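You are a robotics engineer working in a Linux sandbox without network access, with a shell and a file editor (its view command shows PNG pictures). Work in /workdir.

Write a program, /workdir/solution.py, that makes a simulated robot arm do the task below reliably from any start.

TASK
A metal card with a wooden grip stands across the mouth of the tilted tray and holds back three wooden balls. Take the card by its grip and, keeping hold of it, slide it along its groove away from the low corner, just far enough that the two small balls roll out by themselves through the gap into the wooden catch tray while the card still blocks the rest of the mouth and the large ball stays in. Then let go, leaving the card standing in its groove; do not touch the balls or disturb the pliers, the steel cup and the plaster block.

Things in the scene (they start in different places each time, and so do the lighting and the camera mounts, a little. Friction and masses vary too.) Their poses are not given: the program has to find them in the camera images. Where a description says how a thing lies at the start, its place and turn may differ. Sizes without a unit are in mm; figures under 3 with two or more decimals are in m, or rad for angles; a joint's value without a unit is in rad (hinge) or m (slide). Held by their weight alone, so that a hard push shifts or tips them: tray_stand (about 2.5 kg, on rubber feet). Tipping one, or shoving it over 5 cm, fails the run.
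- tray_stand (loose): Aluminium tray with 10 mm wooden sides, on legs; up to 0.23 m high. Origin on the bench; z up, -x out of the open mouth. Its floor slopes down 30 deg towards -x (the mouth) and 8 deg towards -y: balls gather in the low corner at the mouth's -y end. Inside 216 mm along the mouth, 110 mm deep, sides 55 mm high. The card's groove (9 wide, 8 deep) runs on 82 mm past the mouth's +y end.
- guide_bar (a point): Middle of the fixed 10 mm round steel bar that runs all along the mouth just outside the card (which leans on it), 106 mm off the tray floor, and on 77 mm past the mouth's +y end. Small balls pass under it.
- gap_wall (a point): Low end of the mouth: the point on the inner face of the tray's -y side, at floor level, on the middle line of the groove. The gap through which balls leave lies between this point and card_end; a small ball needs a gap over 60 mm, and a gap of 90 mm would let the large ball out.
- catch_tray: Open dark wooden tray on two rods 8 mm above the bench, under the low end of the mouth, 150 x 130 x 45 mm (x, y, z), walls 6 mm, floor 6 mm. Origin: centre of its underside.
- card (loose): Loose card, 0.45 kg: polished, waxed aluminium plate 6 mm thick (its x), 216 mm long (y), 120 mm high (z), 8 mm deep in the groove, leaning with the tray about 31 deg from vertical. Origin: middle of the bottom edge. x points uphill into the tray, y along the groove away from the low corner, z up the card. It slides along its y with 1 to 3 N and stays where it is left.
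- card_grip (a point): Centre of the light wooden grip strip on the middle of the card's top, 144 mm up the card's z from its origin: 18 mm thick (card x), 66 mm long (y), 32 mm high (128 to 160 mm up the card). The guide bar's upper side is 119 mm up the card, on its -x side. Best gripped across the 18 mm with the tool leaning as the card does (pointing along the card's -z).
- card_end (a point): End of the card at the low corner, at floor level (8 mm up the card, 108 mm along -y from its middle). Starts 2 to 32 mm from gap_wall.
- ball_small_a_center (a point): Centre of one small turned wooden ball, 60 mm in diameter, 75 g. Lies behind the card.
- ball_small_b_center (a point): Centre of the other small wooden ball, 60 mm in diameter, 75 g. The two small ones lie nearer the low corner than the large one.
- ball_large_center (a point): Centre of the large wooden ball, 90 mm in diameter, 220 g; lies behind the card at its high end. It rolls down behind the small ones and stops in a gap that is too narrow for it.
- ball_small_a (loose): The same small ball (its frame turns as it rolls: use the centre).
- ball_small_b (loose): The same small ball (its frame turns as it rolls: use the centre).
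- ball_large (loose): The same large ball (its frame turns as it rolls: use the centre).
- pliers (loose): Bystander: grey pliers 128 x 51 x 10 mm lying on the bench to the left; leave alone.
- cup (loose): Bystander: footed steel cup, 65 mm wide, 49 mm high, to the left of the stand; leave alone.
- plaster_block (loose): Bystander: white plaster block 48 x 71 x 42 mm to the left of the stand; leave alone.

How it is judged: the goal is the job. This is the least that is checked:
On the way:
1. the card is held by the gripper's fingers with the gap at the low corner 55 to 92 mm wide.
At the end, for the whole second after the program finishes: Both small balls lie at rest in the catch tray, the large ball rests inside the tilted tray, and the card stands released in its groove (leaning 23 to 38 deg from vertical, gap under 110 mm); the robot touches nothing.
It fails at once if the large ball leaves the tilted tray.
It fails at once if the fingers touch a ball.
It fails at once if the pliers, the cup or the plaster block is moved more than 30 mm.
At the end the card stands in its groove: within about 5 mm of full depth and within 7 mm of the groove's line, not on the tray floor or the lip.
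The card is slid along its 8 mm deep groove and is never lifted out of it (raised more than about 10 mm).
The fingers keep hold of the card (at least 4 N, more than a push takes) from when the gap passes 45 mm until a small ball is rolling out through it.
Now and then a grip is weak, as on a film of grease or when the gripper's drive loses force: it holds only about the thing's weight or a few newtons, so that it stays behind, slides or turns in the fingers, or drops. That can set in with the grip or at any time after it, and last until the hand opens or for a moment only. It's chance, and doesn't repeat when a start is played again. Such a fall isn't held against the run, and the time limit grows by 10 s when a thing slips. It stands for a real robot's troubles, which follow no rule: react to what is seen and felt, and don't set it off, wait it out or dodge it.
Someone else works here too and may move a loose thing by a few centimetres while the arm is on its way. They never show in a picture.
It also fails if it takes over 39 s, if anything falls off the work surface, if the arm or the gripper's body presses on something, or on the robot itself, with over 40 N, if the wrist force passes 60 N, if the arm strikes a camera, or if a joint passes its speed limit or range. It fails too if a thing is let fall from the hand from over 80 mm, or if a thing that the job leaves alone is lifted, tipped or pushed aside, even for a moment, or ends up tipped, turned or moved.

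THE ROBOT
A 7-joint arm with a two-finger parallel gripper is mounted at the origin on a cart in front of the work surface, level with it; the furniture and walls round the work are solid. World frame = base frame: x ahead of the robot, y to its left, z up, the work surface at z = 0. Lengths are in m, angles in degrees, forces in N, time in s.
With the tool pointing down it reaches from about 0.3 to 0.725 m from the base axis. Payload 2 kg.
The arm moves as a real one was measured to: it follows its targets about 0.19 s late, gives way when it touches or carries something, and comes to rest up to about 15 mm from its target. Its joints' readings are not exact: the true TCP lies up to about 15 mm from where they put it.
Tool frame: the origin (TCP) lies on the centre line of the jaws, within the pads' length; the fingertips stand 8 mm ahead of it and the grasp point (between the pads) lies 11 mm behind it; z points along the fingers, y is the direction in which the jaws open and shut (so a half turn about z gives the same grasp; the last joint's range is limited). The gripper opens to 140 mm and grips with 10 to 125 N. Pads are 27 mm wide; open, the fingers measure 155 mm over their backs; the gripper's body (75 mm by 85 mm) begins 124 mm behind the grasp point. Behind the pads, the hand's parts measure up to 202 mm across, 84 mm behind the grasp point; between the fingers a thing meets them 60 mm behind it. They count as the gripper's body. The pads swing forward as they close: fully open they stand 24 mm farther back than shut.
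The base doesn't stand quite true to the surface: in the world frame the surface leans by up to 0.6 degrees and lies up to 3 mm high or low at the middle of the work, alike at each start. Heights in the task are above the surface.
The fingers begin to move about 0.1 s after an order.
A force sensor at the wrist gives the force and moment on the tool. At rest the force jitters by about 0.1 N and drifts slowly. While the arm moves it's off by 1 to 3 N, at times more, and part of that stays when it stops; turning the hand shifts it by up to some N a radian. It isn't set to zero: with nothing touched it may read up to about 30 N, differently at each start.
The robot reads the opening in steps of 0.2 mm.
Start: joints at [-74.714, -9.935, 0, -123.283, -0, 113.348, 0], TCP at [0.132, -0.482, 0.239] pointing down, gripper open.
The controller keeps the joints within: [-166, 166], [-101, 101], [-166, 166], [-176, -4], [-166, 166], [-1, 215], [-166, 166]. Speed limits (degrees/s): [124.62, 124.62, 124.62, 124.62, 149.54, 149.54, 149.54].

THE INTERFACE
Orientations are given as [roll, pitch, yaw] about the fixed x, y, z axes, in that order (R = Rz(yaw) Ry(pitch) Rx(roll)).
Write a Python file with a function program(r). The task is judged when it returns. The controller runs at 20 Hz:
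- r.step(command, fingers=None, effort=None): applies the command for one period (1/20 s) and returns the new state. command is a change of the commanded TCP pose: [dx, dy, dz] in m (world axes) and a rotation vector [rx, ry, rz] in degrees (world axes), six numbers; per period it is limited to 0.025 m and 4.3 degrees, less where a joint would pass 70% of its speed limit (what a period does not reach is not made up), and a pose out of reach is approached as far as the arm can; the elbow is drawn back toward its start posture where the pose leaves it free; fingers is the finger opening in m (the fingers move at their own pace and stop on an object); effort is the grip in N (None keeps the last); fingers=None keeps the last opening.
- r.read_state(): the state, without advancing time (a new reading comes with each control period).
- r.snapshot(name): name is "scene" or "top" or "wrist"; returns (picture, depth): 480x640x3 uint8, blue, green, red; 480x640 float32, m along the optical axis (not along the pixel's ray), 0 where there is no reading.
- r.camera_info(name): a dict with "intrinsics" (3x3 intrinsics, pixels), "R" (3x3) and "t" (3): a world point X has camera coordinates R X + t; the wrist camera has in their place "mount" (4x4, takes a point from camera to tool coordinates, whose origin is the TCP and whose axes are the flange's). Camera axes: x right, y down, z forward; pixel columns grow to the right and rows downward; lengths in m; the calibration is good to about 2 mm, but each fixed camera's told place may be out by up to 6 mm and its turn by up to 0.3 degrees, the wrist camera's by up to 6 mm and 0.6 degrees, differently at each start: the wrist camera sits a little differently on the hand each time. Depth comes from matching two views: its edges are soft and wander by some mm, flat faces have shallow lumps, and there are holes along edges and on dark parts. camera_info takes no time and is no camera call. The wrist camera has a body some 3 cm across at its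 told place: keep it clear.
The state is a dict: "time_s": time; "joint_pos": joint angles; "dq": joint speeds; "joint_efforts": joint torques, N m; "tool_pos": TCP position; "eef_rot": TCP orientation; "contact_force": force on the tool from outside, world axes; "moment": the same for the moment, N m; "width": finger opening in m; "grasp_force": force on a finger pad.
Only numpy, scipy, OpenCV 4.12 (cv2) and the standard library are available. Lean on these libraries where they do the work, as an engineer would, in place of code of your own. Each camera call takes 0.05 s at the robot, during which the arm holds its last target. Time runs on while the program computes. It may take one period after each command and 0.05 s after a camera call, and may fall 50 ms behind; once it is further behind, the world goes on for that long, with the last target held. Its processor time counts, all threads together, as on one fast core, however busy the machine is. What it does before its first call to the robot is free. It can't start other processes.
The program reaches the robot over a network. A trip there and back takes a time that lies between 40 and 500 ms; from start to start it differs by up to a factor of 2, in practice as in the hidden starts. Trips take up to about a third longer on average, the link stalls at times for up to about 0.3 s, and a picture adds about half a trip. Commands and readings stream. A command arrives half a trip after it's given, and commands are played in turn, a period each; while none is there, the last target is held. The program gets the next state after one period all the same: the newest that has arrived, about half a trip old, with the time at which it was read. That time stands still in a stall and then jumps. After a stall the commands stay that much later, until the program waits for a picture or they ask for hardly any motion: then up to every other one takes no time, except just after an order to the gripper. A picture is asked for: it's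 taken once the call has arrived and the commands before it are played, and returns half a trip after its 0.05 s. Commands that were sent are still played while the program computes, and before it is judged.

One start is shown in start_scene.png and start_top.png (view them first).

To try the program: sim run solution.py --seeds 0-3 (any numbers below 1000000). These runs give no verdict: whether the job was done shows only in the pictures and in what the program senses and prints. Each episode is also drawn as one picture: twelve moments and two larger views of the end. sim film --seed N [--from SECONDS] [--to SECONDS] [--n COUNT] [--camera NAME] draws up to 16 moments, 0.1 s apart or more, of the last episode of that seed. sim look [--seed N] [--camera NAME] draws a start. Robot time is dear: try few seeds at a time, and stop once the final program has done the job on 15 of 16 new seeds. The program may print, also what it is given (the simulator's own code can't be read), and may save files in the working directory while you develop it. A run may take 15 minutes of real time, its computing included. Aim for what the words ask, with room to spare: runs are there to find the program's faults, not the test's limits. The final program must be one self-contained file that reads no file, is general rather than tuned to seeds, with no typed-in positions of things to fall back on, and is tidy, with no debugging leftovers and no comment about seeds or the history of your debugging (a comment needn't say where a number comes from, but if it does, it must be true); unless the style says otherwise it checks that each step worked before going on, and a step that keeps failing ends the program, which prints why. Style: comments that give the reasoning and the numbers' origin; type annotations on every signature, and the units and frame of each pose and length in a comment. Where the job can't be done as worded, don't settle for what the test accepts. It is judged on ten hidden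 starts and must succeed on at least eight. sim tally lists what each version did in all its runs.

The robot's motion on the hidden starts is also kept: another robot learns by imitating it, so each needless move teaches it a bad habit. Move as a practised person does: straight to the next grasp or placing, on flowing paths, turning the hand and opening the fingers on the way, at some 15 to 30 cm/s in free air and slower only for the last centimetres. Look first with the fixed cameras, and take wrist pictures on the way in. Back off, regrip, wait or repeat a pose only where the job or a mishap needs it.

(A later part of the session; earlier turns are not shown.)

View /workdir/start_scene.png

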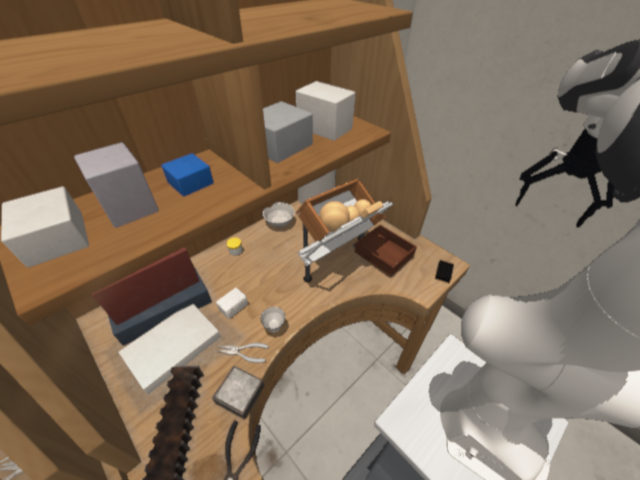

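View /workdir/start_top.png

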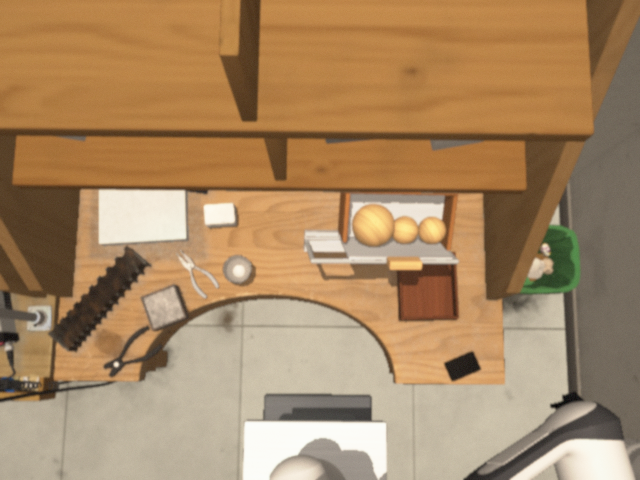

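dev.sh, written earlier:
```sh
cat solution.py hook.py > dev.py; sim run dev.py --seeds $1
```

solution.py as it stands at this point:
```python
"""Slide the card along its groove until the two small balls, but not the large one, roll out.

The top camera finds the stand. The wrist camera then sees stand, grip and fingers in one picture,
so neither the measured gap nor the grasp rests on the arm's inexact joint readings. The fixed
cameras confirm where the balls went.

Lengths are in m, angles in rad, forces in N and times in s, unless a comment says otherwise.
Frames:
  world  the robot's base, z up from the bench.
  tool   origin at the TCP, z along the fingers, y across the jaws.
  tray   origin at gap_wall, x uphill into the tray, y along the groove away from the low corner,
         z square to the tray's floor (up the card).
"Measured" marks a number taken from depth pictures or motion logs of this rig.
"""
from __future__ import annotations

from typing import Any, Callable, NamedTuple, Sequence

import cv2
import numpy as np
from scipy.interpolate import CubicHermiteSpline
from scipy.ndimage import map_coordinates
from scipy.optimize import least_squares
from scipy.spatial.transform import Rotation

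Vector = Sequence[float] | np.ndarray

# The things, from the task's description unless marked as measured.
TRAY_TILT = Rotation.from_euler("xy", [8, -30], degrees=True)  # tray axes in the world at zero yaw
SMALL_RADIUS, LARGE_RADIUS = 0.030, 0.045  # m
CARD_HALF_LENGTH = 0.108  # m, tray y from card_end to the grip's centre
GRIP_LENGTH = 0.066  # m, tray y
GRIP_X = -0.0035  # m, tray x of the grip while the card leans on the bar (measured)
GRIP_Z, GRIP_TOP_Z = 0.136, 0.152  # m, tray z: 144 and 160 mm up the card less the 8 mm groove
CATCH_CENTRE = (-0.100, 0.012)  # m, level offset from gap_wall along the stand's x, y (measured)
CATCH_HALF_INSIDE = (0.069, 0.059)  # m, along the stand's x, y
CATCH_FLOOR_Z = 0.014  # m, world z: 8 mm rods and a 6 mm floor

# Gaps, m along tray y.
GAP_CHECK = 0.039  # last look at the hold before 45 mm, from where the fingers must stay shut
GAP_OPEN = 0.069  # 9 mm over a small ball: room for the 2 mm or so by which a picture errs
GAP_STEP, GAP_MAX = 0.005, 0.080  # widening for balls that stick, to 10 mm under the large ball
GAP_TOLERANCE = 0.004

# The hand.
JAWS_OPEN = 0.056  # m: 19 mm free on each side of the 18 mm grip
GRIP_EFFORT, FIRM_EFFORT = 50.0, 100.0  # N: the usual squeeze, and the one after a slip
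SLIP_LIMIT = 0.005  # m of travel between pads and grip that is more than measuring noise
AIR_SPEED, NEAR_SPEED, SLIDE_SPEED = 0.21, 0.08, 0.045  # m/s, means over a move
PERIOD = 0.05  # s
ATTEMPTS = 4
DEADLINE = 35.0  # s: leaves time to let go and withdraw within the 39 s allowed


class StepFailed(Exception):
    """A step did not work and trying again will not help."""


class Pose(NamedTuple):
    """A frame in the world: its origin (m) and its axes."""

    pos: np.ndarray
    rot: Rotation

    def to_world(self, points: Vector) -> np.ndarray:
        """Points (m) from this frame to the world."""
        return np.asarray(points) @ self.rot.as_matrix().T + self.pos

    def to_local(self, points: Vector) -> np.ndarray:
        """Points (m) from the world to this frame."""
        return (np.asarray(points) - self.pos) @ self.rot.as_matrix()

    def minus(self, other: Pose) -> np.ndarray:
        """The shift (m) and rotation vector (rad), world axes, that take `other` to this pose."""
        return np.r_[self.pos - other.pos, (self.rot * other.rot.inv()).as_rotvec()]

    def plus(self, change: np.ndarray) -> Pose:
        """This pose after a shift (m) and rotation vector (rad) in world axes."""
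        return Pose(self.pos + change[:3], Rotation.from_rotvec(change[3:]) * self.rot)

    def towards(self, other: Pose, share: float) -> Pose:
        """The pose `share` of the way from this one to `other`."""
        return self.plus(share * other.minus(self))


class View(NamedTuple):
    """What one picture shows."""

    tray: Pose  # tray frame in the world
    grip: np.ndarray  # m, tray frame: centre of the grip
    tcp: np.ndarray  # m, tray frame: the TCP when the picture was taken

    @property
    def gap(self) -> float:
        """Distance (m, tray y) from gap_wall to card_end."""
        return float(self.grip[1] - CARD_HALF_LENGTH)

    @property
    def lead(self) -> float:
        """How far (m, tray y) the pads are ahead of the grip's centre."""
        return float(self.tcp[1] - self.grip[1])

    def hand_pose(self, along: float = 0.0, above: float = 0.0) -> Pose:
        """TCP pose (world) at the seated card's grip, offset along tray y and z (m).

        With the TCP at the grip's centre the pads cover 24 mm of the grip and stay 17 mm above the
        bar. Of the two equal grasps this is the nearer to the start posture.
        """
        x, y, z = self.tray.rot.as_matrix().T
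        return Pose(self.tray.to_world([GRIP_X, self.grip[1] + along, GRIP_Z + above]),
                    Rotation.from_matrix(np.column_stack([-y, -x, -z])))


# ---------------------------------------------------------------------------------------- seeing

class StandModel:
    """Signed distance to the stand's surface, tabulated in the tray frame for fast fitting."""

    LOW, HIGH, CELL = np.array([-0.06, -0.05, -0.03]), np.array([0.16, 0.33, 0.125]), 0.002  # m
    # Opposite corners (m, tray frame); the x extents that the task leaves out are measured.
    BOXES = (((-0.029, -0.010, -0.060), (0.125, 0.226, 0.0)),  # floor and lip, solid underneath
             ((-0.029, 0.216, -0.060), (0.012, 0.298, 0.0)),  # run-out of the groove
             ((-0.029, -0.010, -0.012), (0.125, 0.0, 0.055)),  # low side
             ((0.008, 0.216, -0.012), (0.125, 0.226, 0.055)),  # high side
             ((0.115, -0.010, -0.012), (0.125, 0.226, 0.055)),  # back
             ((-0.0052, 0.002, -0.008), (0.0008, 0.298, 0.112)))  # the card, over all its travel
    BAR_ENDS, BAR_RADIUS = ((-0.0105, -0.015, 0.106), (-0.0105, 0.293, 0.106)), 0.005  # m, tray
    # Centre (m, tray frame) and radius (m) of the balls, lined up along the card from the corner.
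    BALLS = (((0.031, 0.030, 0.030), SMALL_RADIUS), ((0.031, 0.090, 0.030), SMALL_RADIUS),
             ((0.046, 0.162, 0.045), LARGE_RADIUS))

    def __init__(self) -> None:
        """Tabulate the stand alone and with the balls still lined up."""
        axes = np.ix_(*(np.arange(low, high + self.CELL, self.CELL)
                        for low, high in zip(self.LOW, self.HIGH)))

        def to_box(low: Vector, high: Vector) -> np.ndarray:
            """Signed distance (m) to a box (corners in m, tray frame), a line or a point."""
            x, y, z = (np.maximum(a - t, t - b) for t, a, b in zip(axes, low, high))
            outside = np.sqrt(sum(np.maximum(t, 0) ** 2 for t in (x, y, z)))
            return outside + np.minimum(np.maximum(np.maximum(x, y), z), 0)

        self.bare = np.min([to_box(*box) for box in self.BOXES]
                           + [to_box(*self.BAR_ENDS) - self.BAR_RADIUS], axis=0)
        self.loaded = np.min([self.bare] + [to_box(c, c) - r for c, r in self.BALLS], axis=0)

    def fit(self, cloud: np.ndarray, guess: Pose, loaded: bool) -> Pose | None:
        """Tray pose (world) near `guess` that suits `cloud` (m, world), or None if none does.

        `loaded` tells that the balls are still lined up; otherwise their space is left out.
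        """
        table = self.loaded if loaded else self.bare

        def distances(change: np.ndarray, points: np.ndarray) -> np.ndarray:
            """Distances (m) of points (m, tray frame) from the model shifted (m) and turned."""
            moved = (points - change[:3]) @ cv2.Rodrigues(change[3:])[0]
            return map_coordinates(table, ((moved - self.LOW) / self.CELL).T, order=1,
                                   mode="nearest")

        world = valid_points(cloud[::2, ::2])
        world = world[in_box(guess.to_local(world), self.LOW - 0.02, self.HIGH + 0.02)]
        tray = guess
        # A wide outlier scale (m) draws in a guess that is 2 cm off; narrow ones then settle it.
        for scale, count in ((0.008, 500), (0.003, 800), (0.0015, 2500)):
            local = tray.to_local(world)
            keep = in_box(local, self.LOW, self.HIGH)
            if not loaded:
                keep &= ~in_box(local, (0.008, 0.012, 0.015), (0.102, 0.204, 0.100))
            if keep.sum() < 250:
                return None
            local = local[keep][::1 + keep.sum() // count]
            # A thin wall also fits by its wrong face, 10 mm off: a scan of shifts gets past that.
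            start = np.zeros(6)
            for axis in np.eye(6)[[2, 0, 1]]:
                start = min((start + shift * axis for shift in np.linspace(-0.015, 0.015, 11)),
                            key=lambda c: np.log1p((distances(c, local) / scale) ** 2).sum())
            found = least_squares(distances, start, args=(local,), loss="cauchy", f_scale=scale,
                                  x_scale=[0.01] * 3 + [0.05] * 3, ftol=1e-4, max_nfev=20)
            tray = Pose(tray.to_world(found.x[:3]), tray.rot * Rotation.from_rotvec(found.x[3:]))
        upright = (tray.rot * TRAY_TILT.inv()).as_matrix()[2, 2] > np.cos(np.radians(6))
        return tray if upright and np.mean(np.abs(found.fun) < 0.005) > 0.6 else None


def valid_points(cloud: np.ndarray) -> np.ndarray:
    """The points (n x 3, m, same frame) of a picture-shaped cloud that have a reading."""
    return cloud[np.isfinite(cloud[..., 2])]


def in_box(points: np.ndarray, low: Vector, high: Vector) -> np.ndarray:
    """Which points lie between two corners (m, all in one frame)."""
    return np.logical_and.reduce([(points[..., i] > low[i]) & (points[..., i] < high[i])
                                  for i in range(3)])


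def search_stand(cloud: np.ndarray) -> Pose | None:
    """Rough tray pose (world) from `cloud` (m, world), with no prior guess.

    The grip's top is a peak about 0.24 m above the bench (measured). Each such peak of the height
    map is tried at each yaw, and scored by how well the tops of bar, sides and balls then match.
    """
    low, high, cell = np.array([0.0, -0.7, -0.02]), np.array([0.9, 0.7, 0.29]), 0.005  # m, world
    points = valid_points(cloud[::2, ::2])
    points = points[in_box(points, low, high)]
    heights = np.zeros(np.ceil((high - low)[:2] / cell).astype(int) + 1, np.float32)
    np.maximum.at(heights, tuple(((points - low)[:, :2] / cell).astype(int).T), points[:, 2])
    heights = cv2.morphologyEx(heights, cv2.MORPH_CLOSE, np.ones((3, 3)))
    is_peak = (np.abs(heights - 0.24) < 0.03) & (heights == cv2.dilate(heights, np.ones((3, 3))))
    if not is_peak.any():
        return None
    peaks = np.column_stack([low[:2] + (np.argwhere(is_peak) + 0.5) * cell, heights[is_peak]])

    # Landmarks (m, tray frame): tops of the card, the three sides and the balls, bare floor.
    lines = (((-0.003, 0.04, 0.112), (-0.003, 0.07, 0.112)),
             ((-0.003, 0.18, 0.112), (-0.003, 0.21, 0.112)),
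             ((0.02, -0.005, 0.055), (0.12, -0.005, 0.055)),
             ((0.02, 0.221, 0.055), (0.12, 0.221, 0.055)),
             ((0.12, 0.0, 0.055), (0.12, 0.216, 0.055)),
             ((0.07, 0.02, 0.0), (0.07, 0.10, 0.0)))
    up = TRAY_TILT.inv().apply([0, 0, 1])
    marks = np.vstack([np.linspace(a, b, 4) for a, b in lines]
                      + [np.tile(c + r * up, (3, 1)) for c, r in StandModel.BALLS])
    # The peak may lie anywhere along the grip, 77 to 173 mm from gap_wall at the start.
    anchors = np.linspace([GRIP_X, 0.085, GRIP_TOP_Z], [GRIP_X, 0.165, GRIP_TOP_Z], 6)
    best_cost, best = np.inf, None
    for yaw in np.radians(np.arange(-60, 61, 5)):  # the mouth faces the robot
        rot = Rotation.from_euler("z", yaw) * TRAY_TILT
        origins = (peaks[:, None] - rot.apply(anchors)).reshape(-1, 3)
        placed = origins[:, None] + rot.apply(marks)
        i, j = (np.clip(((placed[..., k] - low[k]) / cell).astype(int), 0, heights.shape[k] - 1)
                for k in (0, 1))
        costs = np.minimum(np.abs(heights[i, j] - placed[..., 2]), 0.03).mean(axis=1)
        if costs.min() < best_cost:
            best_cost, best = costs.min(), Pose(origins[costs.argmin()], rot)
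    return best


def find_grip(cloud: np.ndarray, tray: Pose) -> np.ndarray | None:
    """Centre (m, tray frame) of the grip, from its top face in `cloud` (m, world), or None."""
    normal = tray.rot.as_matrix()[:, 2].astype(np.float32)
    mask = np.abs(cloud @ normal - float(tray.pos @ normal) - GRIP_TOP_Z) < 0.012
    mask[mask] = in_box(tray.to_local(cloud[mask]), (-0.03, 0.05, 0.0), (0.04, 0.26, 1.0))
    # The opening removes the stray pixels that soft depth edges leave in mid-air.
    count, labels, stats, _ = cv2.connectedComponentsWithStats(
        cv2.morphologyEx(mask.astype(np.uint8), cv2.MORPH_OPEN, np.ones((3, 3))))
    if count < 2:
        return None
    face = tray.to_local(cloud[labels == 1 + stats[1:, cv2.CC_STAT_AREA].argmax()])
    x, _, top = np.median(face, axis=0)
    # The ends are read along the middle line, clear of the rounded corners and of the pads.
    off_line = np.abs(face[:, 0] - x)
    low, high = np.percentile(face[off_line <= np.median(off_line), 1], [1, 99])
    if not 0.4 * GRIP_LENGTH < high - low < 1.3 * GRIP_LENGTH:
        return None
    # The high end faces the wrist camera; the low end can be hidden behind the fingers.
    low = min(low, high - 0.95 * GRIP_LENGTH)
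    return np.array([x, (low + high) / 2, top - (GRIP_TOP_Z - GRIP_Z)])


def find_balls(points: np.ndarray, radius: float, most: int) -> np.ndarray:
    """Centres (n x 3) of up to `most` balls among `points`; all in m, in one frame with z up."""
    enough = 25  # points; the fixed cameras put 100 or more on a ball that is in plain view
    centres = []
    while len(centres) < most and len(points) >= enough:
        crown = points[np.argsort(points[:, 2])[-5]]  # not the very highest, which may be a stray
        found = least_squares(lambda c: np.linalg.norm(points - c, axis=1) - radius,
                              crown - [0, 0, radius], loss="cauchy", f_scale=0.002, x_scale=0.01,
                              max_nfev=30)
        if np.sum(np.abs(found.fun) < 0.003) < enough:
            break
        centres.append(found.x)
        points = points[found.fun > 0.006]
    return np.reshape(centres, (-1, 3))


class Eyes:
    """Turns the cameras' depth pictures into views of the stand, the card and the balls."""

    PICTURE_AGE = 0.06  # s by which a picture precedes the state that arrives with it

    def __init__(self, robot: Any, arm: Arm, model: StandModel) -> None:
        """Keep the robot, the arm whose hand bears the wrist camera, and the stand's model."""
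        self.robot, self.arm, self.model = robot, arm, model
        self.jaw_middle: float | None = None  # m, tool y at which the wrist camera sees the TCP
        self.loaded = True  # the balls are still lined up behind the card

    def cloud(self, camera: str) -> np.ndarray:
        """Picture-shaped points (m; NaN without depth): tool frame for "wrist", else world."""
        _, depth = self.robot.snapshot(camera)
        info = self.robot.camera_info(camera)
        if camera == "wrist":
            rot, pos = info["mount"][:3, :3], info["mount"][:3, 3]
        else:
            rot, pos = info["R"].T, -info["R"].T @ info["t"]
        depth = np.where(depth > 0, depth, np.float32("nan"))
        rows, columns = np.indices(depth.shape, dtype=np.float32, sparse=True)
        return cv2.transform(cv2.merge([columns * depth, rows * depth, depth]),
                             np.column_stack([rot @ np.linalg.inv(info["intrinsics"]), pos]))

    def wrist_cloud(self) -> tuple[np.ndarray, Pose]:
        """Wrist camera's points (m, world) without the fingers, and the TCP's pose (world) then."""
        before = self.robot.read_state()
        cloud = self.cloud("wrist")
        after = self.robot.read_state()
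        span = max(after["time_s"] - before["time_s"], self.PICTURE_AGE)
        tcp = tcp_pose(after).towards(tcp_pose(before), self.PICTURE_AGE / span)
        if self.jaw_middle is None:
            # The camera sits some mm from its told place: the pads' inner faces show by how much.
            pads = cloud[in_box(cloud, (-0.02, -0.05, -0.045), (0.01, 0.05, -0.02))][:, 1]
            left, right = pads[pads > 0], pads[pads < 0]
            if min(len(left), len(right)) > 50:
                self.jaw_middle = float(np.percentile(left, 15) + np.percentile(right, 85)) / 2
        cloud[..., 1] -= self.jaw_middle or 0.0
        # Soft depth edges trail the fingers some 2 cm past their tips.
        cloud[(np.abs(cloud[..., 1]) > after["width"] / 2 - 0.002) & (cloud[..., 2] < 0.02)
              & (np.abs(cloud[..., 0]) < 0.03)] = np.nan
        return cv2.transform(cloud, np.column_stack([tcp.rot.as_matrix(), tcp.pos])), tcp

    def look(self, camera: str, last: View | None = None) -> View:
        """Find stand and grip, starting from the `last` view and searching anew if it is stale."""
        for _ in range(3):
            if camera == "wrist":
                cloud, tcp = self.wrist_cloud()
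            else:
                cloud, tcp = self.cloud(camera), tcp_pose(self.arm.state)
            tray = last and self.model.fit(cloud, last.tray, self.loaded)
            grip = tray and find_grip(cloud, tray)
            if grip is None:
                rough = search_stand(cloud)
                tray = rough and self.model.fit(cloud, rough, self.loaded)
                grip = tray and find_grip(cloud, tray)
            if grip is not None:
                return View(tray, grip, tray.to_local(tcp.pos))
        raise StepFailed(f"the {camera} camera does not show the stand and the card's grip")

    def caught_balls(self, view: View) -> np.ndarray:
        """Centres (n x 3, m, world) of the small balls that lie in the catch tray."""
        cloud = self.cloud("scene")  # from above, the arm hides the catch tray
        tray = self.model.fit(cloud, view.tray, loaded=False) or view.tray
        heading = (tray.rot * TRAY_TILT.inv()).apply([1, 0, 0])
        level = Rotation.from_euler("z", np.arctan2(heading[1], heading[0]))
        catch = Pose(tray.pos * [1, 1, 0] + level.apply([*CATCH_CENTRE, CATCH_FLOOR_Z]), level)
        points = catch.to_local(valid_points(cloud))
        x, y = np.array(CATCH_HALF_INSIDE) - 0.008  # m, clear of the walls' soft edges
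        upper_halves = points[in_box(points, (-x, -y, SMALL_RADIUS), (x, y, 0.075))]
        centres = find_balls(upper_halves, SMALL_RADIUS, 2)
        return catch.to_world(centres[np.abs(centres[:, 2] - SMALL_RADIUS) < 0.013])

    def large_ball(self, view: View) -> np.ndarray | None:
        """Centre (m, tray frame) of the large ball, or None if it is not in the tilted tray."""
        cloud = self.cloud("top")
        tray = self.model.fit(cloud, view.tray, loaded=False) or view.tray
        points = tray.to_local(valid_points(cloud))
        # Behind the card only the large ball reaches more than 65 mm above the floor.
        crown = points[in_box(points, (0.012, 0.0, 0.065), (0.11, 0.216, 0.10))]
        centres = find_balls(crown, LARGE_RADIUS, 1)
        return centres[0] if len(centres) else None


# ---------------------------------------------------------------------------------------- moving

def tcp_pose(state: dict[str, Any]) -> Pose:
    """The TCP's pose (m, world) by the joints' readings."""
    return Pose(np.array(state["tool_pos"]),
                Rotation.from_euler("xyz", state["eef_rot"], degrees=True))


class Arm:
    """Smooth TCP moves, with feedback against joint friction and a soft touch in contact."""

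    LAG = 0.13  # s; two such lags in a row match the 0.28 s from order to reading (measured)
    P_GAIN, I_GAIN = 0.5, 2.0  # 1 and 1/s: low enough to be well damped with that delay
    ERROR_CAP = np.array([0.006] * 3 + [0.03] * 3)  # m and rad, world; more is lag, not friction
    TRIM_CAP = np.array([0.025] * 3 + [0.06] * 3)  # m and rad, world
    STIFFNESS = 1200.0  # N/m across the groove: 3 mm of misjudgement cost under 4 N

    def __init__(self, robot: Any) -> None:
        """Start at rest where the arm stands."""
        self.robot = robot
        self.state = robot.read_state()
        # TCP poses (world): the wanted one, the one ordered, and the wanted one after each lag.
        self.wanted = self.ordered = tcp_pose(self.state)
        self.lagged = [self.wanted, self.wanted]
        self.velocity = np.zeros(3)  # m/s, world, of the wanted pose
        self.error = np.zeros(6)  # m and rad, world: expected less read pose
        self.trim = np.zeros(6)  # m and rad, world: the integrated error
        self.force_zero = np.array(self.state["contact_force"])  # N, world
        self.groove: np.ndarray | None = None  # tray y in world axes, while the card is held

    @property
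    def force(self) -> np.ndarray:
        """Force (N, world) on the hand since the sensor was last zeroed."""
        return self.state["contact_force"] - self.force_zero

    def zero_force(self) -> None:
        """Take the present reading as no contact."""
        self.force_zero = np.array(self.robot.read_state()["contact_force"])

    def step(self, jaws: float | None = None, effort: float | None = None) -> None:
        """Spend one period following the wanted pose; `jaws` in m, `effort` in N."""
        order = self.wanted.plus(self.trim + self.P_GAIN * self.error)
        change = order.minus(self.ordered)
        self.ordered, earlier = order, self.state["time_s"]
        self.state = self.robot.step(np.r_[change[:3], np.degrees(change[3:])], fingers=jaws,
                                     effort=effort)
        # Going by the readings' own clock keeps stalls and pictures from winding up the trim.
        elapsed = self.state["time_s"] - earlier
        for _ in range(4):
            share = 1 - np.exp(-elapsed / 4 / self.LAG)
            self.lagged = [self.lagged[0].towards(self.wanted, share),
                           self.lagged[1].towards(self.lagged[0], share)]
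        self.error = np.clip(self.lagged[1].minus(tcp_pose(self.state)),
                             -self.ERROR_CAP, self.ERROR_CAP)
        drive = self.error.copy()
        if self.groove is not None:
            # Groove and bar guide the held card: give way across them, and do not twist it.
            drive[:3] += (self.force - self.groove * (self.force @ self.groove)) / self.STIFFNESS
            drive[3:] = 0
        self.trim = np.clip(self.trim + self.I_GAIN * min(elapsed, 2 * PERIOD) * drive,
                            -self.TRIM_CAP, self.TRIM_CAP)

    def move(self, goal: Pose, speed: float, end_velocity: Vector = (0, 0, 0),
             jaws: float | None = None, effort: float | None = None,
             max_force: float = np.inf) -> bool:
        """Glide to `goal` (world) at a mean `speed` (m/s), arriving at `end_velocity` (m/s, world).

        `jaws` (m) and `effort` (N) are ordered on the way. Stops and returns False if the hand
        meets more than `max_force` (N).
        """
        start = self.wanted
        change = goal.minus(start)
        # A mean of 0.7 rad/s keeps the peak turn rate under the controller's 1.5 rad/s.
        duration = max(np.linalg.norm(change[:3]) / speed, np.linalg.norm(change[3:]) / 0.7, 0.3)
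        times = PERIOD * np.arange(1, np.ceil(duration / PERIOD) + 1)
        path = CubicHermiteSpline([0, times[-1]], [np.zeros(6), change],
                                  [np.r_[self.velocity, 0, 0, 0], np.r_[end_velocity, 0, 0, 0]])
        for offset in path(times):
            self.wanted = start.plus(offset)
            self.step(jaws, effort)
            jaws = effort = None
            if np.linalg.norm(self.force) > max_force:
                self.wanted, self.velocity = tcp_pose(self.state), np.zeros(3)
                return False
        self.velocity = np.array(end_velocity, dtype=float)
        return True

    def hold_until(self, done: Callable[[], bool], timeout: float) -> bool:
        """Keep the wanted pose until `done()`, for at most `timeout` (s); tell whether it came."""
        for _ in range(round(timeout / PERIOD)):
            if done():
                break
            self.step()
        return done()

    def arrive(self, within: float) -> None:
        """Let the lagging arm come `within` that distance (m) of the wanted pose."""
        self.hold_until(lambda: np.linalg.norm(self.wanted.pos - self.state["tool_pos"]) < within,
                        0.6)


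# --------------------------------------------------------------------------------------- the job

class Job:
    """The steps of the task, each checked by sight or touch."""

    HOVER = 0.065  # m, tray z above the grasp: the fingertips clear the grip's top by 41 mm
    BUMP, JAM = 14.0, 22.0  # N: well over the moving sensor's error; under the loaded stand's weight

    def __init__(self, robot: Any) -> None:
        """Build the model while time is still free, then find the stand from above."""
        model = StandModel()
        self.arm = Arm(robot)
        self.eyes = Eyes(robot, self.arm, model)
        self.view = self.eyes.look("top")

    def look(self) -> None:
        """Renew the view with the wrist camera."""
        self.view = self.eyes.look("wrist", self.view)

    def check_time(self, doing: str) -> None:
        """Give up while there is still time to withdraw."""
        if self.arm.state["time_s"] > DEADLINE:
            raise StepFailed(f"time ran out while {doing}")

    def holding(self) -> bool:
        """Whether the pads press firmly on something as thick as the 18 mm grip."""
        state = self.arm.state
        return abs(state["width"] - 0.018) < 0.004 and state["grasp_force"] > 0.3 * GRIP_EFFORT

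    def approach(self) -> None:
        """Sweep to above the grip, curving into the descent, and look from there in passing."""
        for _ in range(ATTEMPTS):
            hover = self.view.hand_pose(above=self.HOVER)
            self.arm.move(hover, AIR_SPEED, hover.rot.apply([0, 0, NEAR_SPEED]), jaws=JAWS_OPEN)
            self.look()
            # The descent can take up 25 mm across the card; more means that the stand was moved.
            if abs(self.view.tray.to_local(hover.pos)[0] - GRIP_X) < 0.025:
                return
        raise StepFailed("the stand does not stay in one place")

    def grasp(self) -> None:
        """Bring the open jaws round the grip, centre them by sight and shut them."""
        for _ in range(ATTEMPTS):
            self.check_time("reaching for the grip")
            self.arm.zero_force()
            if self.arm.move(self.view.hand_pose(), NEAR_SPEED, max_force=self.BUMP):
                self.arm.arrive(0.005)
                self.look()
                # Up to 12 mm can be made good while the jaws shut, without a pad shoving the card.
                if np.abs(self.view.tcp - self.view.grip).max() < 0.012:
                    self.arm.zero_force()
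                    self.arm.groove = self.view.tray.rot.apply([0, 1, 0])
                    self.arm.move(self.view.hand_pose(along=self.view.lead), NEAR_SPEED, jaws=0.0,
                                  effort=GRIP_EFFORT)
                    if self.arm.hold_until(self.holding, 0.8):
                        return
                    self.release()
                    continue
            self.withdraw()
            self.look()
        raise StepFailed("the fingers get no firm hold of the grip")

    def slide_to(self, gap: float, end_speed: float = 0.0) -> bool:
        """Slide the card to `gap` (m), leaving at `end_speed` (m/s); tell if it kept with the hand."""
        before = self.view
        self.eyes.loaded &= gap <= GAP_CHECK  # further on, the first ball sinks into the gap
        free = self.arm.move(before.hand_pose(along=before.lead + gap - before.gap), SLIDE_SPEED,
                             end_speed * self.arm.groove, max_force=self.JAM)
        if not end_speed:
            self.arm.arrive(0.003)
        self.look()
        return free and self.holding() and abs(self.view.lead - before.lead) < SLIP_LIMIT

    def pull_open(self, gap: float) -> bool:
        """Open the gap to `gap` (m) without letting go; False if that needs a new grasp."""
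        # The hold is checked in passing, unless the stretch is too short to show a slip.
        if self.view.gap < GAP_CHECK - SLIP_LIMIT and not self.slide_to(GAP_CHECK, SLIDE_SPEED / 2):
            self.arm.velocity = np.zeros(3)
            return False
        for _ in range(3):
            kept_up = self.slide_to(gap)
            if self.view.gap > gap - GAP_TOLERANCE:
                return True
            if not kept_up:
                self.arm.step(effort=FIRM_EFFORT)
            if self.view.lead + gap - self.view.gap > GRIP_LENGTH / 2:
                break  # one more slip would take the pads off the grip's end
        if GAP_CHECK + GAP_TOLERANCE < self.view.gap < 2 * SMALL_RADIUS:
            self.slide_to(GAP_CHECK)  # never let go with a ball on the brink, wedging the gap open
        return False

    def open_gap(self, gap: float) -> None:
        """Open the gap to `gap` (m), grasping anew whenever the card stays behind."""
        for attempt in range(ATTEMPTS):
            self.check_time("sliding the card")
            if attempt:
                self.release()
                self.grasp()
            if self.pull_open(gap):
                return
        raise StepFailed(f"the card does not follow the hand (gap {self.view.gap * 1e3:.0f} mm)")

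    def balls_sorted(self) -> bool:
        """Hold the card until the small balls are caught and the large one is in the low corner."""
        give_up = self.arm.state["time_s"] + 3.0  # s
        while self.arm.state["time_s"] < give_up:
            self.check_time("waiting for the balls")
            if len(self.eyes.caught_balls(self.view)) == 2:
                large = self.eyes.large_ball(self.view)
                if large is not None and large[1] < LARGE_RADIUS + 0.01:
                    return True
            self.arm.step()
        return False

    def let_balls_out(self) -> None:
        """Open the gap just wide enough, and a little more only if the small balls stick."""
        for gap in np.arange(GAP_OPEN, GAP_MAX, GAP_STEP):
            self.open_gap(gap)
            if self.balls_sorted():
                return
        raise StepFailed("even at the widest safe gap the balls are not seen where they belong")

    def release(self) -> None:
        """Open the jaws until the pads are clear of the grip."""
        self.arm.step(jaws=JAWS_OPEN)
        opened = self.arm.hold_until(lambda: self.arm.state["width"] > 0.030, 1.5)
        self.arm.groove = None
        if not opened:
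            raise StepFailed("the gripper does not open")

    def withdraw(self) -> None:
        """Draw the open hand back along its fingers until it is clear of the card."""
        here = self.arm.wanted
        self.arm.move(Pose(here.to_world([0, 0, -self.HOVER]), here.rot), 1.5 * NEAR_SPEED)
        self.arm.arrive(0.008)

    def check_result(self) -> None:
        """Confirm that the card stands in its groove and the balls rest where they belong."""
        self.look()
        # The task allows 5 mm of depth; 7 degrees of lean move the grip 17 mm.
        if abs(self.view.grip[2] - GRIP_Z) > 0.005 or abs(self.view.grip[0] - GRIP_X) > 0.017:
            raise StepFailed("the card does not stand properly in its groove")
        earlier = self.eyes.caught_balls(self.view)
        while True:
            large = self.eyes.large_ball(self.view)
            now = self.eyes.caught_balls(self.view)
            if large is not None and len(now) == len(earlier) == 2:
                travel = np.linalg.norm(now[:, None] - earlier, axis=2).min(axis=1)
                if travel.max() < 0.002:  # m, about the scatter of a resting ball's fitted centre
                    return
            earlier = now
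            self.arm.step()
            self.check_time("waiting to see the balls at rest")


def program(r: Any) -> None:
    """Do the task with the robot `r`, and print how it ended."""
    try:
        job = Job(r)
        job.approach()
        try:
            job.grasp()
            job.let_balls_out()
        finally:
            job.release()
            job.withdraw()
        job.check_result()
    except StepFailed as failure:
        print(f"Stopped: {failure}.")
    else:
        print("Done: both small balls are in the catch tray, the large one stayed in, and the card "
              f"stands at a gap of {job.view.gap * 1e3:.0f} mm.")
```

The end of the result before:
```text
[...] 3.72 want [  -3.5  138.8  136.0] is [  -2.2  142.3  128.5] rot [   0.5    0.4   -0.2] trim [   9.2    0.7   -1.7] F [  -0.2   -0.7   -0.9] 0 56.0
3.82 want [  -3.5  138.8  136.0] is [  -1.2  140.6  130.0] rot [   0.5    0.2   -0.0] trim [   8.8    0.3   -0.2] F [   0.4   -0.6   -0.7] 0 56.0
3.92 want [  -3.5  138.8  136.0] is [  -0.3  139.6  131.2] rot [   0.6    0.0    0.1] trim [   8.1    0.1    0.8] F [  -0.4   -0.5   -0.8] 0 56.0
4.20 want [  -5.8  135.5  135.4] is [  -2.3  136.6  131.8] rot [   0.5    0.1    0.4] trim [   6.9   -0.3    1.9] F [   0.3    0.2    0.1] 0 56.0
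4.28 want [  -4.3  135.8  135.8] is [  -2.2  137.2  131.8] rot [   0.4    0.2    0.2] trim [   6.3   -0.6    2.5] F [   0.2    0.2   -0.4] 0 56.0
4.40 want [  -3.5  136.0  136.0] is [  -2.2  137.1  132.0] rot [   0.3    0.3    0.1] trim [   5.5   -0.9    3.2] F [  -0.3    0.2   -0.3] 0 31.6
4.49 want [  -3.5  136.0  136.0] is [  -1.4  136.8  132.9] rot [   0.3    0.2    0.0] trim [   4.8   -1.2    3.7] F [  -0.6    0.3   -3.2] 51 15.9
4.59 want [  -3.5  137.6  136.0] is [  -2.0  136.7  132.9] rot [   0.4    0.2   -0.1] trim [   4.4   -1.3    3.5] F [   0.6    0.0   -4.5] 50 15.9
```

```bash
cd /workdir; python3 - <<'E'
s=open('solution.py').read()
def rep(a,b):
    global s
    assert s.count(a)==1,a
    s=s.replace(a,b)
def span(a,b,t):
    global s
    i=s.index(a);j=s.index(b,i);s=s[:i]+t+s[j:]
span("GAP_CHECK = ","\n# The hand.",'''GAP_HELD = 0.045  # from here on the fingers must keep hold until a ball rolls out
GAP_OPEN = 0.069  # 9 mm over a small ball: room for the errors of the picture and of the arm
GAP_STEP, GAP_MAX = 0.006, 0.079  # widening for balls that stick, to 11 mm under the large ball
GAP_TOLERANCE = 0.005
''')
rep("AIR_SPEED, NEAR_SPEED, SLIDE_SPEED = 0.21, 0.08, 0.045","AIR_SPEED, NEAR_SPEED, SLIDE_SPEED = 0.21, 0.09, 0.05")
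span("    def hand_pose(self","        With the TCP at",'''    def hand_pose(self, offset: Vector) -> Pose:
        """TCP pose (world) at `offset` (m, tray axes) from the grip of the seated card.

''')
rep("self.tray.to_world([GRIP_X, self.grip[1] + along, GRIP_Z + above])","self.tray.to_world(np.add([GRIP_X, self.grip[1], GRIP_Z], offset))")
rep("LAG = 0.13  # s; two such lags in a row match the 0.28 s from order to reading (measured)","LAG = 0.15  # s; two such lags in a row match the 0.3 s from order to reading (measured)")
rep("P_GAIN, I_GAIN = 0.5, 2.0","P_GAIN, I_GAIN = 0.6, 1.3")
rep('''        drive = self.error.copy()
''','''        drive = self.error.copy()
        ahead = self.wanted.pos - self.lagged[1].pos
        if np.linalg.norm(ahead) > 0.001:
            # The arm makes up a shortfall along its way by itself; trimming it would overshoot.
            drive[:3] -= ahead * (drive[:3] @ ahead) / (ahead @ ahead)
''')
rep("             max_force: float = np.inf) -> bool:","             trouble: Callable[[], bool] | None = None) -> bool:")
rep('''Stops and returns False if the hand
        meets more than `max_force` (N).''','''Stops and returns False as soon as
        `trouble()` is true.''')
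rep("if np.linalg.norm(self.force) > max_force:","if trouble is not None and trouble():")
rep('''< within,
                        0.6)''','''< within,
                        0.8)''')
span("    HOVER = 0.065","    def __init__(self, robot: Any) -> None:\n        \"\"\"Build",'''    # TCP offsets (m, tray axes) from the grip's centre. At the lookout, on the side that the arm
    # comes from, the fingertips clear the grip by 41 mm and the wrist camera has the whole tray in
    # view. The grasp errs 2 mm uphill, since the card gives way on that side and the bar does not.
    LOOKOUT, GRASP = np.array([0.0, -0.04, 0.065]), np.array([0.002, 0.0, 0.0])
    RETREAT = 0.06  # m along tool -z: leaves the fingertips 36 mm above the grip
    BUMP, JAM = 10.0, 18.0  # N: over the moving sensor's 3 N error, under the stand's 25 N weight

''')
span("    def holding(self)","    def open_gap(self",'''    def holding(self) -> bool:
        """Whether the pads press firmly on the grip, which reads 16 mm thick when squeezed."""
        state = self.arm.state
        return abs(state["width"] - 0.016) < 0.005 and state["grasp_force"] > 0.3 * GRIP_EFFORT

    def approach(self) -> None:
        """Sweep to the lookout, curving into the descent, and look from there in passing."""
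        heading = -self.LOOKOUT / np.linalg.norm(self.LOOKOUT)  # tray axes
        for _ in range(ATTEMPTS):
            lookout = self.view.hand_pose(self.LOOKOUT)
            self.arm.move(lookout, AIR_SPEED, NEAR_SPEED * self.view.tray.rot.apply(heading),
                          jaws=JAWS_OPEN)
            self.look()
            # The descent can take up 25 mm across the card; more means that the stand was moved.
            if abs(self.view.tray.to_local(lookout.pos)[0] - GRIP_X) < 0.025:
                return
        raise StepFailed("the stand does not stay in one place")

    def grasp(self) -> None:
        """Bring the open jaws round the grip, check their place by sight and shut them."""
        for _ in range(ATTEMPTS):
            self.check_time("reaching for the grip")
            self.arm.zero_force()
            if self.arm.move(self.view.hand_pose(self.GRASP), NEAR_SPEED,
                             trouble=lambda: np.linalg.norm(self.arm.force) > self.BUMP):
                self.arm.arrive(0.007)
                self.look()
                miss = np.abs(self.view.tcp - self.view.grip - self.GRASP)  # m, tray axes
                # This near, the pads meet the grip in their full width and hardly shift the card.
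                if np.all(miss < (0.008, 0.015, 0.009)):
                    if self.shut_jaws():
                        return
                    self.release()
                if miss[0] < JAWS_OPEN / 2:
                    continue  # the grip is between the jaws, so there is no need to back off
            self.withdraw()
            self.look()
            self.approach()
        raise StepFailed("the fingers get no firm hold of the grip")

    def shut_jaws(self) -> bool:
        """Shut the jaws while centring them on the grip; tell whether they hold it."""
        self.arm.zero_force()
        self.arm.groove = self.view.tray.rot.apply([0, 1, 0])
        self.arm.move(self.view.hand_pose(self.GRASP + [0, self.view.lead, 0]), NEAR_SPEED,
                      jaws=0.0, effort=GRIP_EFFORT)
        held = self.arm.hold_until(self.holding, 0.8)
        self.view = self.view._replace(tcp=self.view.tray.to_local(self.arm.state["tool_pos"]))
        return held

    def slide_to(self, gap: float) -> bool:
        """Slide the card to `gap` (m) and look; tell whether it kept with the hand."""
        before = self.view
        self.eyes.loaded = False

        def trouble() -> bool:
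            """The card jams, is lost, or is held weakly while there is still time to regrip."""
            ordered_gap = (before.tray.to_local(self.arm.wanted.pos) - before.tcp)[1] + before.gap
            weak = not self.holding() and ordered_gap < GAP_HELD < gap
            lost = self.arm.state["width"] < 0.008
            return weak or lost or np.linalg.norm(self.arm.force) > self.JAM

        # The pads keep the height on the grip at which they took it, so the card stays seated.
        offset = (0.0, before.lead + gap - before.gap, before.tcp[2] - before.grip[2])
        smooth = self.arm.move(before.hand_pose(offset), SLIDE_SPEED, trouble=trouble)
        self.arm.hold_until(lambda: abs((self.arm.wanted.pos - self.arm.state["tool_pos"])
                                        @ self.arm.groove) < 0.003, 1.0)
        self.look()
        return smooth and self.holding() and abs(self.view.lead - before.lead) < SLIP_LIMIT

    def pull_open(self, gap: float) -> bool:
        """Open the gap to `gap` (m) without letting go; False if that needs a new grasp."""
        for _ in range(3):
            kept_up = self.slide_to(gap)
            if self.view.gap > gap - GAP_TOLERANCE:
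                return True
            if self.view.gap < GAP_HELD - GAP_TOLERANCE:
                return False
            if self.view.lead + gap - self.view.gap > GRIP_LENGTH / 2:
                break  # one more slip would take the pads off the grip's end
            if not kept_up:
                self.arm.step(effort=FIRM_EFFORT)
        if self.view.gap < 2 * SMALL_RADIUS:  # no ball is out yet, so go back before letting go
            self.slide_to(GAP_HELD - 2 * GAP_TOLERANCE)
        return False

''')
span("    def balls_sorted(self)","    def release(self)",'''    def balls_sorted(self) -> bool:
        """Hold the card until the small balls are caught and the large one is in the low corner."""
        give_up = self.arm.state["time_s"] + 2.5  # s; free balls take about 1 s (measured)
        while self.arm.state["time_s"] < give_up:
            self.check_time("waiting for the balls")
            self.caught = self.eyes.caught_balls(self.view)
            if len(self.caught) == 2:
                large = self.eyes.large_ball(self.view)
                if large is not None and large[1] < LARGE_RADIUS + 0.01:
                    return True
            self.arm.step()
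        return False

    def let_balls_out(self) -> None:
        """Open the gap just wide enough, and a little more only if the small balls stick."""
        self.open_gap(GAP_OPEN)
        while not self.balls_sorted():
            if self.view.gap > GAP_MAX - GAP_TOLERANCE:
                raise StepFailed("at the widest safe gap the balls are not seen where they belong")
            self.open_gap(min(self.view.gap + GAP_STEP, GAP_MAX))

''')
rep("-self.HOVER]","-self.RETREAT]")
rep('''        self.view = self.eyes.look("top")
''','''        self.view = self.eyes.look("top")
        self.caught = np.empty((0, 3))  # m, world: small balls last seen in the catch tray
''')
span("        earlier = self.eyes.caught_balls","            self.arm.step()\n            self.check_time(\"waiting to see",'''        while True:
            large = self.eyes.large_ball(self.view)
            earlier, self.caught = self.caught, self.eyes.caught_balls(self.view)
            if large is not None and len(self.caught) == len(earlier) == 2:
                travel = np.linalg.norm(self.caught[:, None] - earlier, axis=2).min(axis=1)
                if travel.max() < 0.004:  # m: a resting ball's fitted centre scatters so (measured)
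                    return
''')
open('solution.py','w').write(s)
E
sh dev.sh 1-6
```

```text
seed 1: ran (9.73 s, 0.26 s of it while the program computed)
  peaks (forces smoothed over 0.04 s; joint_speed as a share of its limit): {'wrist_N': 6.44, 'joint_speed': 0.2}
  printed:
    0.12 top [ 564.8 -224.7   87.2] [  7.8 -28.2  14.1] grip [ -0.3 119.6 131.1] gap 11.6 tcp-grip [-353.3 -213.7  247.1] F [0. 0. 0.] g 0 w 139.9
    2.39 wrist [ 561.5 -247.5   89.3] [  7.4 -28.4  13.7] grip [ -3.2 122.5 135.5] gap 14.5 tcp-grip [ -6.6 -34.7  70.5] F [ 0.9 -0.  -1.3] g 0 w 56.0
    3.36 wrist [ 565.1 -246.8   94.8] [  7.5 -28.7  13.7] grip [ -3.4 122.8 135.5] gap 14.8 tcp-grip [-6.1  2.1 -0.9] F [-1.5 -0.1 -0.7] g 0 w 56.0
    3.92 wrist [ 565.3 -245.7   94.1] [  7.5 -28.7  13.8] grip [ -3.4 122.6 135.4] gap 14.6 tcp-grip [-2.3  2.2 -0.3] F [ 0.6 -0.4 -0.6] g 0 w 56.0
      4.28 grasp None
    5.83 wrist [ 567.5 -245.9   96.7] [  7.3 -28.9  14. ] grip [ -3.  174.3 135.6] gap 66.3 tcp-grip [0.3 2.5 0.5] F [ 1.1 -2.4 -0.6] g 51 w 15.7
      5.83 pull_open True
      6.04 caught_balls []
      6.26 caught_balls [[505.4, -237.3, 33.9], [421.9, -220.2, 34.2]]
      6.45 large_ball [38.9, 44.8, 42.3]
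      6.76 release None
    7.62 wrist [ 564.4 -250.    93.4] [  7.4 -28.6  13.4] grip [ -3.  174.9 135.3] gap 66.9 tcp-grip [ 2.6  7.7 61.4] F [ 1.2 -0.5  2.5] g 0 w 56.0
      7.84 large_ball [42.4, 42.5, 44.4]
      7.99 caught_balls [[425.3, -219.9, 36.0], [502.9, -254.3, 32.5]]
      8.20 large_ball [39.3, 40.9, 40.4]
      8.39 caught_balls [[427.1, -223.1, 37.3], [504.4, -255.6, 34.1]]
    Done: both small balls are in the catch tray, the large one stayed in, and the card stands at a gap of 67 mm.
    id 59767 j4min -153 j2min -39 Fmax 6.8
seed 2: ran (9.32 s, 0.17 s of it while the program computed)
  peaks (forces smoothed over 0.04 s; joint_speed as a share of its limit): {'wrist_N': 8.8, 'joint_speed': 0.26}
  printed:
    0.22 top [ 524.6 -187.    90. ] [  8.8 -29.5 -11.6] grip [  2.4 132.4 129.7] gap 24.4 tcp-grip [-212.2 -452.   213.3] F [0. 0. 0.] g 0 w 139.9
    2.66 wrist [ 515.9 -204.4   93.5] [  7.6 -29.6 -12.5] grip [ -3.4 132.  135.4] gap 24.0 tcp-grip [ -7.7 -46.2  75.1] F [ 0.2 -0.1  0.6] g 0 w 56.0
    3.72 wrist [ 520.8 -200.4   97.4] [  7.9 -29.9 -12.1] grip [ -3.2 132.5 135.4] gap 24.5 tcp-grip [-5.3 -7.   2.2] F [0.7 0.2 0.1] g 0 w 56.0
      4.07 grasp None
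    5.77 wrist [ 522.6 -199.6   99.2] [  7.9 -30.1 -12.1] grip [ -3.1 175.2 135.4] gap 67.2 tcp-grip [ 0.1 -6.6  1.9] F [ 0.9 -2.7  0.1] g 50 w 15.7
      5.77 pull_open True
      5.95 caught_balls [[460.9, -153.1, 40.2], [386.8, -111.4, 31.6]]
      6.17 large_ball [40.9, 45.5, 40.5]
      6.42 release None
    7.29 wrist [ 521.4 -203.5   98.8] [  7.8 -30.2 -12.5] grip [ -3.1 174.8 135.3] gap 66.8 tcp-grip [ 2.2 -0.2 63.1] F [1.3 1.1 0.8] g 0 w 56.0
      7.42 large_ball [43.8, 46.2, 39.9]
      7.58 caught_balls [[391.7, -109.7, 35.3], [456.3, -178.4, 32.9]]
      7.78 large_ball [35.6, 45.4, 41.8]
      7.94 caught_balls [[389.5, -109.4, 34.1], [457.3, -178.4, 33.4]]
    Done: both small balls are in the catch tray, the large one stayed in, and the card stands at a gap of 67 mm.
    id 78146 j4min -162 j2min -54 Fmax 9.3
seed 3: ran (10.41 s, 0.26 s of it while the program computed)
  peaks (forces smoothed over 0.04 s; joint_speed as a share of its limit): {'wrist_N': 4.02, 'joint_speed': 0.2}
  printed:
    0.18 top [ 535.9 -287.6   90.2] [  8.9 -29.    7. ] grip [  2.7 131.9 130. ] gap 23.9 tcp-grip [-301.9 -222.2  224.5] F [0. 0. 0.] g 0 w 139.9
    2.24 wrist [ 527.9 -294.2   89.1] [  7.6 -28.2   6.6] grip [ -3.4 135.  135.4] gap 27.0 tcp-grip [ -7.  -53.7  75.3] F [-0.7  0.6  0.8] g 0 w 56.0
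    3.40 wrist [ 532.1 -295.1   96.3] [  7.5 -28.6   6.8] grip [ -3.4 135.8 135.5] gap 27.8 tcp-grip [-6.4 -1.7 -1.6] F [-1.6 -0.3 -0.5] g 0 w 56.0
    4.00 wrist [ 532.9 -294.9   96.6] [  7.5 -28.6   6.9] grip [ -3.3 136.1 135.5] gap 28.1 tcp-grip [-2.3  2.1 -2.3] F [ 0.5  0.5 -0.1] g 0 w 56.0
      4.40 grasp None
    5.66 wrist [ 534.1 -295.9   99.2] [  7.1 -28.7   7.2] grip [ -3.1 176.5 135.5] gap 68.5 tcp-grip [ 0.1  3.2 -1.5] F [ 0.1 -1.7 -1.1] g 50 w 15.7
      5.66 pull_open True
      5.89 caught_balls [[411.7, -260.3, 46.0]]
      6.16 caught_balls [[398.7, -250.1, 48.8]]
      6.46 caught_balls []
      6.70 caught_balls [[449.4, -301.3, 46.7], [390.8, -254.2, 45.7]]
      6.93 large_ball [40.5, 43.2, 42.0]
      7.23 release None
    8.30 wrist [ 530.9 -298.3   95.1] [  7.3 -28.4   6.7] grip [ -3.7 177.5 135.4] gap 69.5 tcp-grip [ 2.8  3.1 62.1] F [-0.4 -0.6  1.8] g 0 w 56.0
      8.47 large_ball [40.9, 48.2, 43.9]
      8.64 caught_balls [[444.9, -299.4, 45.8], [389.8, -255.8, 44.2]]
      8.88 large_ball [37.5, 45.7, 45.1]
      9.06 caught_balls [[445.7, -299.8, 46.7], [390.0, -257.6, 46.1]]
    Done: both small balls are in the catch tray, the large one stayed in, and the card stands at a gap of 70 mm.
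    id 81678 j4min -155 j2min -41 Fmax 11.1
seed 4: ran (10.35 s, 0.33 s of it while the program computed)
  peaks (forces smoothed over 0.04 s; joint_speed as a share of its limit): {'wrist_N': 7.47, 'joint_speed': 0.23}
  printed:
    0.15 top [ 508.3 -240.2   83.8] [  8.8 -27.6  -2. ] grip [  3.1 125.8 130.4] gap 17.8 tcp-grip [-256.6 -330.8  213.4] F [0. 0. 0.] g 0 w 139.9
    2.39 wrist [ 517.8 -251.7   86.1] [  7.2 -28.8  -0.2] grip [ -3.  130.8 135.5] gap 22.8 tcp-grip [-12.2 -46.8  77.9] F [-0.1  2.1  0.2] g 0 w 56.0
    3.58 wrist [ 524.2 -250.8   93.7] [  7.3 -29.2  -0.1] grip [ -3.6 131.6 135.3] gap 23.6 tcp-grip [-8.5 -3.5 -0.2] F [ 0.4  0.2 -0. ] g 0 w 56.0
    4.35 wrist [ 523.7 -251.8   93.1] [  7.1 -29.2   0.1] grip [ -3.1 132.2 135.4] gap 24.2 tcp-grip [ 1.1  4.9 -0.7] F [-0.9 -0.9 -0.3] g 0 w 56.0
      4.76 grasp None
    6.28 wrist [ 526.6 -250.9   96.4] [  7.  -29.4   0.2] grip [ -3.2 173.5 135.6] gap 65.5 tcp-grip [0.2 2.7 0.5] F [ 2.6 -1.7 -1.3] g 50 w 15.9
      6.28 pull_open True
      6.52 caught_balls [[456.8, -220.7, 46.7], [381.4, -198.6, 45.7]]
      6.74 large_ball [33.1, 44.8, 43.3]
      7.06 release None
    8.03 wrist [ 523.6 -255.4   93.8] [  6.9 -29.1  -0.1] grip [ -3.5 173.7 135.2] gap 65.7 tcp-grip [ 0.8  9.2 61.9] F [ 0.3 -0.3  0.6] g 0 w 56.0
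      8.26 large_ball [43.0, 46.7, 44.2]
      8.47 caught_balls [[382.5, -194.6, 47.3], [453.2, -247.9, 44.5]]
      8.75 large_ball [33.8, 43.4, 43.4]
      8.95 caught_balls [[380.8, -197.0, 48.1], [453.6, -248.9, 42.8]]
    Done: both small balls are in the catch tray, the large one stayed in, and the card stands at a gap of 66 mm.
    id 85900 j4min -162 j2min -50 Fmax 7.7
seed 5: ran (14.4 s, 0.47 s of it while the program computed)
  peaks (forces smoothed over 0.04 s; joint_speed as a share of its limit): {'wrist_N': 5.49, 'joint_speed': 0.24}
  printed:
    0.10 top [ 509.4 -295.5   84.9] [  9.6 -29.7 -13.2] grip [  2.1 116.6 130.1] gap 8.6 tcp-grip [-207.9 -331.9  205.2] F [0. 0. 0.] g 0 w 139.9
    2.36 wrist [ 508.3 -305.8   88. ] [  7.4 -28.5 -10.3] grip [ -4.1 122.7 135.4] gap 14.7 tcp-grip [-10.  -52.4  72.5] F [ 0.2 -0.4  0.9] g 0 w 56.0
    3.44 wrist [ 516.1 -303.6   94.9] [  7.6 -29.3 -10.3] grip [ -3.3 123.3 135.3] gap 15.3 tcp-grip [-6.8 -5.4  1.5] F [ 1.1 -0.6  0.6] g 0 w 56.0
    4.03 wrist [ 517.1 -303.7   95.3] [  7.5 -29.3 -10.1] grip [ -3.5 124.3 135.3] gap 16.3 tcp-grip [-1.5 -0.6  0.2] F [ 0.2 -0.7 -0.3] g 0 w 56.0
      4.38 grasp None
    5.83 wrist [ 518.5 -304.5   98.1] [  7.4 -29.6 -10.3] grip [  0.2 103.2 135.4] gap -4.8 tcp-grip [-6.2 71.6  0.7] F [-0.5  0.1  0. ] g 0 w 0.0
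      5.83 pull_open False
      6.12 release None
    7.37 wrist [ 517.9 -303.2   95.5] [  7.6 -29.5 -10.1] grip [ -3.4 122.6 135.2] gap 14.6 tcp-grip [  1.1 -15.5   2.3] F [-0.7 -0.5  0.9] g 0 w 56.0
    8.06 wrist [ 517.5 -304.5   95.9] [  7.5 -29.6 -10.3] grip [ -3.  122.9 135.2] gap 14.9 tcp-grip [ 5.  -2.2 -2.3] F [ 0.3 -0.1 -0.3] g 0 w 56.0
      8.40 grasp None
    10.79 wrist [ 520.  -303.7   98.7] [  7.4 -29.7 -10.1] grip [ -3.1 172.7 135.2] gap 64.7 tcp-grip [ 0.2 -1.6 -1. ] F [ 1.6 -2.7 -0.1] g 50 w 15.9
      10.79 pull_open True
      10.98 caught_balls [[429.3, -247.9, 55.7], [464.7, -275.3, 41.4]]
      11.16 large_ball [39.7, 49.9, 44.4]
      11.41 release None
    12.26 wrist [ 518.5 -306.7   96.8] [  7.4 -29.6 -10.3] grip [ -3.4 173.8 135.1] gap 65.8 tcp-grip [ 0.2  5.5 59.3] F [ 0.7 -0.6  1.2] g 0 w 56.0
      12.45 large_ball [39.0, 49.9, 42.3]
      12.63 caught_balls [[431.3, -248.4, 54.6], [463.7, -284.4, 40.7]]
      12.88 large_ball [34.7, 48.6, 45.5]
      13.07 caught_balls [[432.3, -247.8, 56.8], [464.3, -286.1, 41.5]]
    Done: both small balls are in the catch tray, the large one stayed in, and the card stands at a gap of 66 mm.
    id 83669 j4min -159 j2min -45 Fmax 10.8
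seed 6: ran (11.06 s, 0.53 s of it while the program computed)
  peaks (forces smoothed over 0.04 s; joint_speed as a share of its limit): {'wrist_N': 8.48, 'joint_speed': 0.23}
  printed:
    0.17 top [ 544.4 -201.7   89.9] [  8.4 -30.7  -5.3] grip [  1.8 125.1 133.6] gap 17.1 tcp-grip [-256.5 -391.9  234.2] F [0. 0. 0.] g 0 w 139.9
    2.83 wrist [ 537.4 -212.6   94. ] [  7.2 -28.7  -3.1] grip [ -3.5 128.7 135.2] gap 20.7 tcp-grip [ -6.8 -44.4  65.3] F [0.9 0.3 0.1] g 0 w 56.0
    3.90 wrist [ 543.  -212.2  101.5] [  7.3 -29.2  -3.3] grip [ -3.4 130.2 135.2] gap 22.2 tcp-grip [-8.9 -2.6 -0.4] F [ 0.9 -0.2 -0.1] g 0 w 56.0
    4.47 wrist [ 543.7 -211.   101.9] [  7.3 -29.3  -3.2] grip [ -3.2 129.3 135.2] gap 21.3 tcp-grip [-1.7  0.2  0.5] F [-0.3 -0.1  0.2] g 0 w 56.0
      4.88 grasp None
    7.02 wrist [ 545.6 -211.7  104.5] [  7.3 -29.6  -3.2] grip [ -2.3 172.8 135.2] gap 64.8 tcp-grip [0.1 1.  1.8] F [ 2.2 -1.9 -2.4] g 51 w 15.4
      7.02 pull_open True
      7.24 caught_balls [[487.7, -200.6, 48.2], [406.7, -140.5, 47.4]]
      7.47 large_ball [43.0, 48.8, 41.7]
      7.78 release None
    8.75 wrist [ 545.  -215.2  102.9] [  7.2 -29.6  -3.4] grip [ -3.2 172.7 135.2] gap 64.7 tcp-grip [ 2.1  9.8 62.8] F [-0.2  0.6  1.6] g 0 w 56.0
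      8.99 large_ball [40.4, 47.0, 44.0]
      9.21 caught_balls [[411.2, -142.2, 48.8], [487.3, -199.7, 47.9]]
      9.49 large_ball [41.5, 50.9, 42.2]
      9.72 caught_balls [[409.0, -143.6, 48.8], [485.9, -200.3, 46.6]]
    Done: both small balls are in the catch tray, the large one stayed in, and the card stands at a gap of 65 mm.
    id 97564 j4min -160 j2min -49 Fmax 9.6
seed 1 drawn, picture: /workdir/pics/film_14_1.png
seed 2 drawn, picture: /workdir/pics/film_14_2.png
seed 3 drawn, picture: /workdir/pics/film_14_3.png
seed 4 drawn, picture: /workdir/pics/film_14_4.png
seed 5 drawn, picture: /workdir/pics/film_14_5.png
seed 6 drawn, picture: /workdir/pics/film_14_6.png
6 run
```

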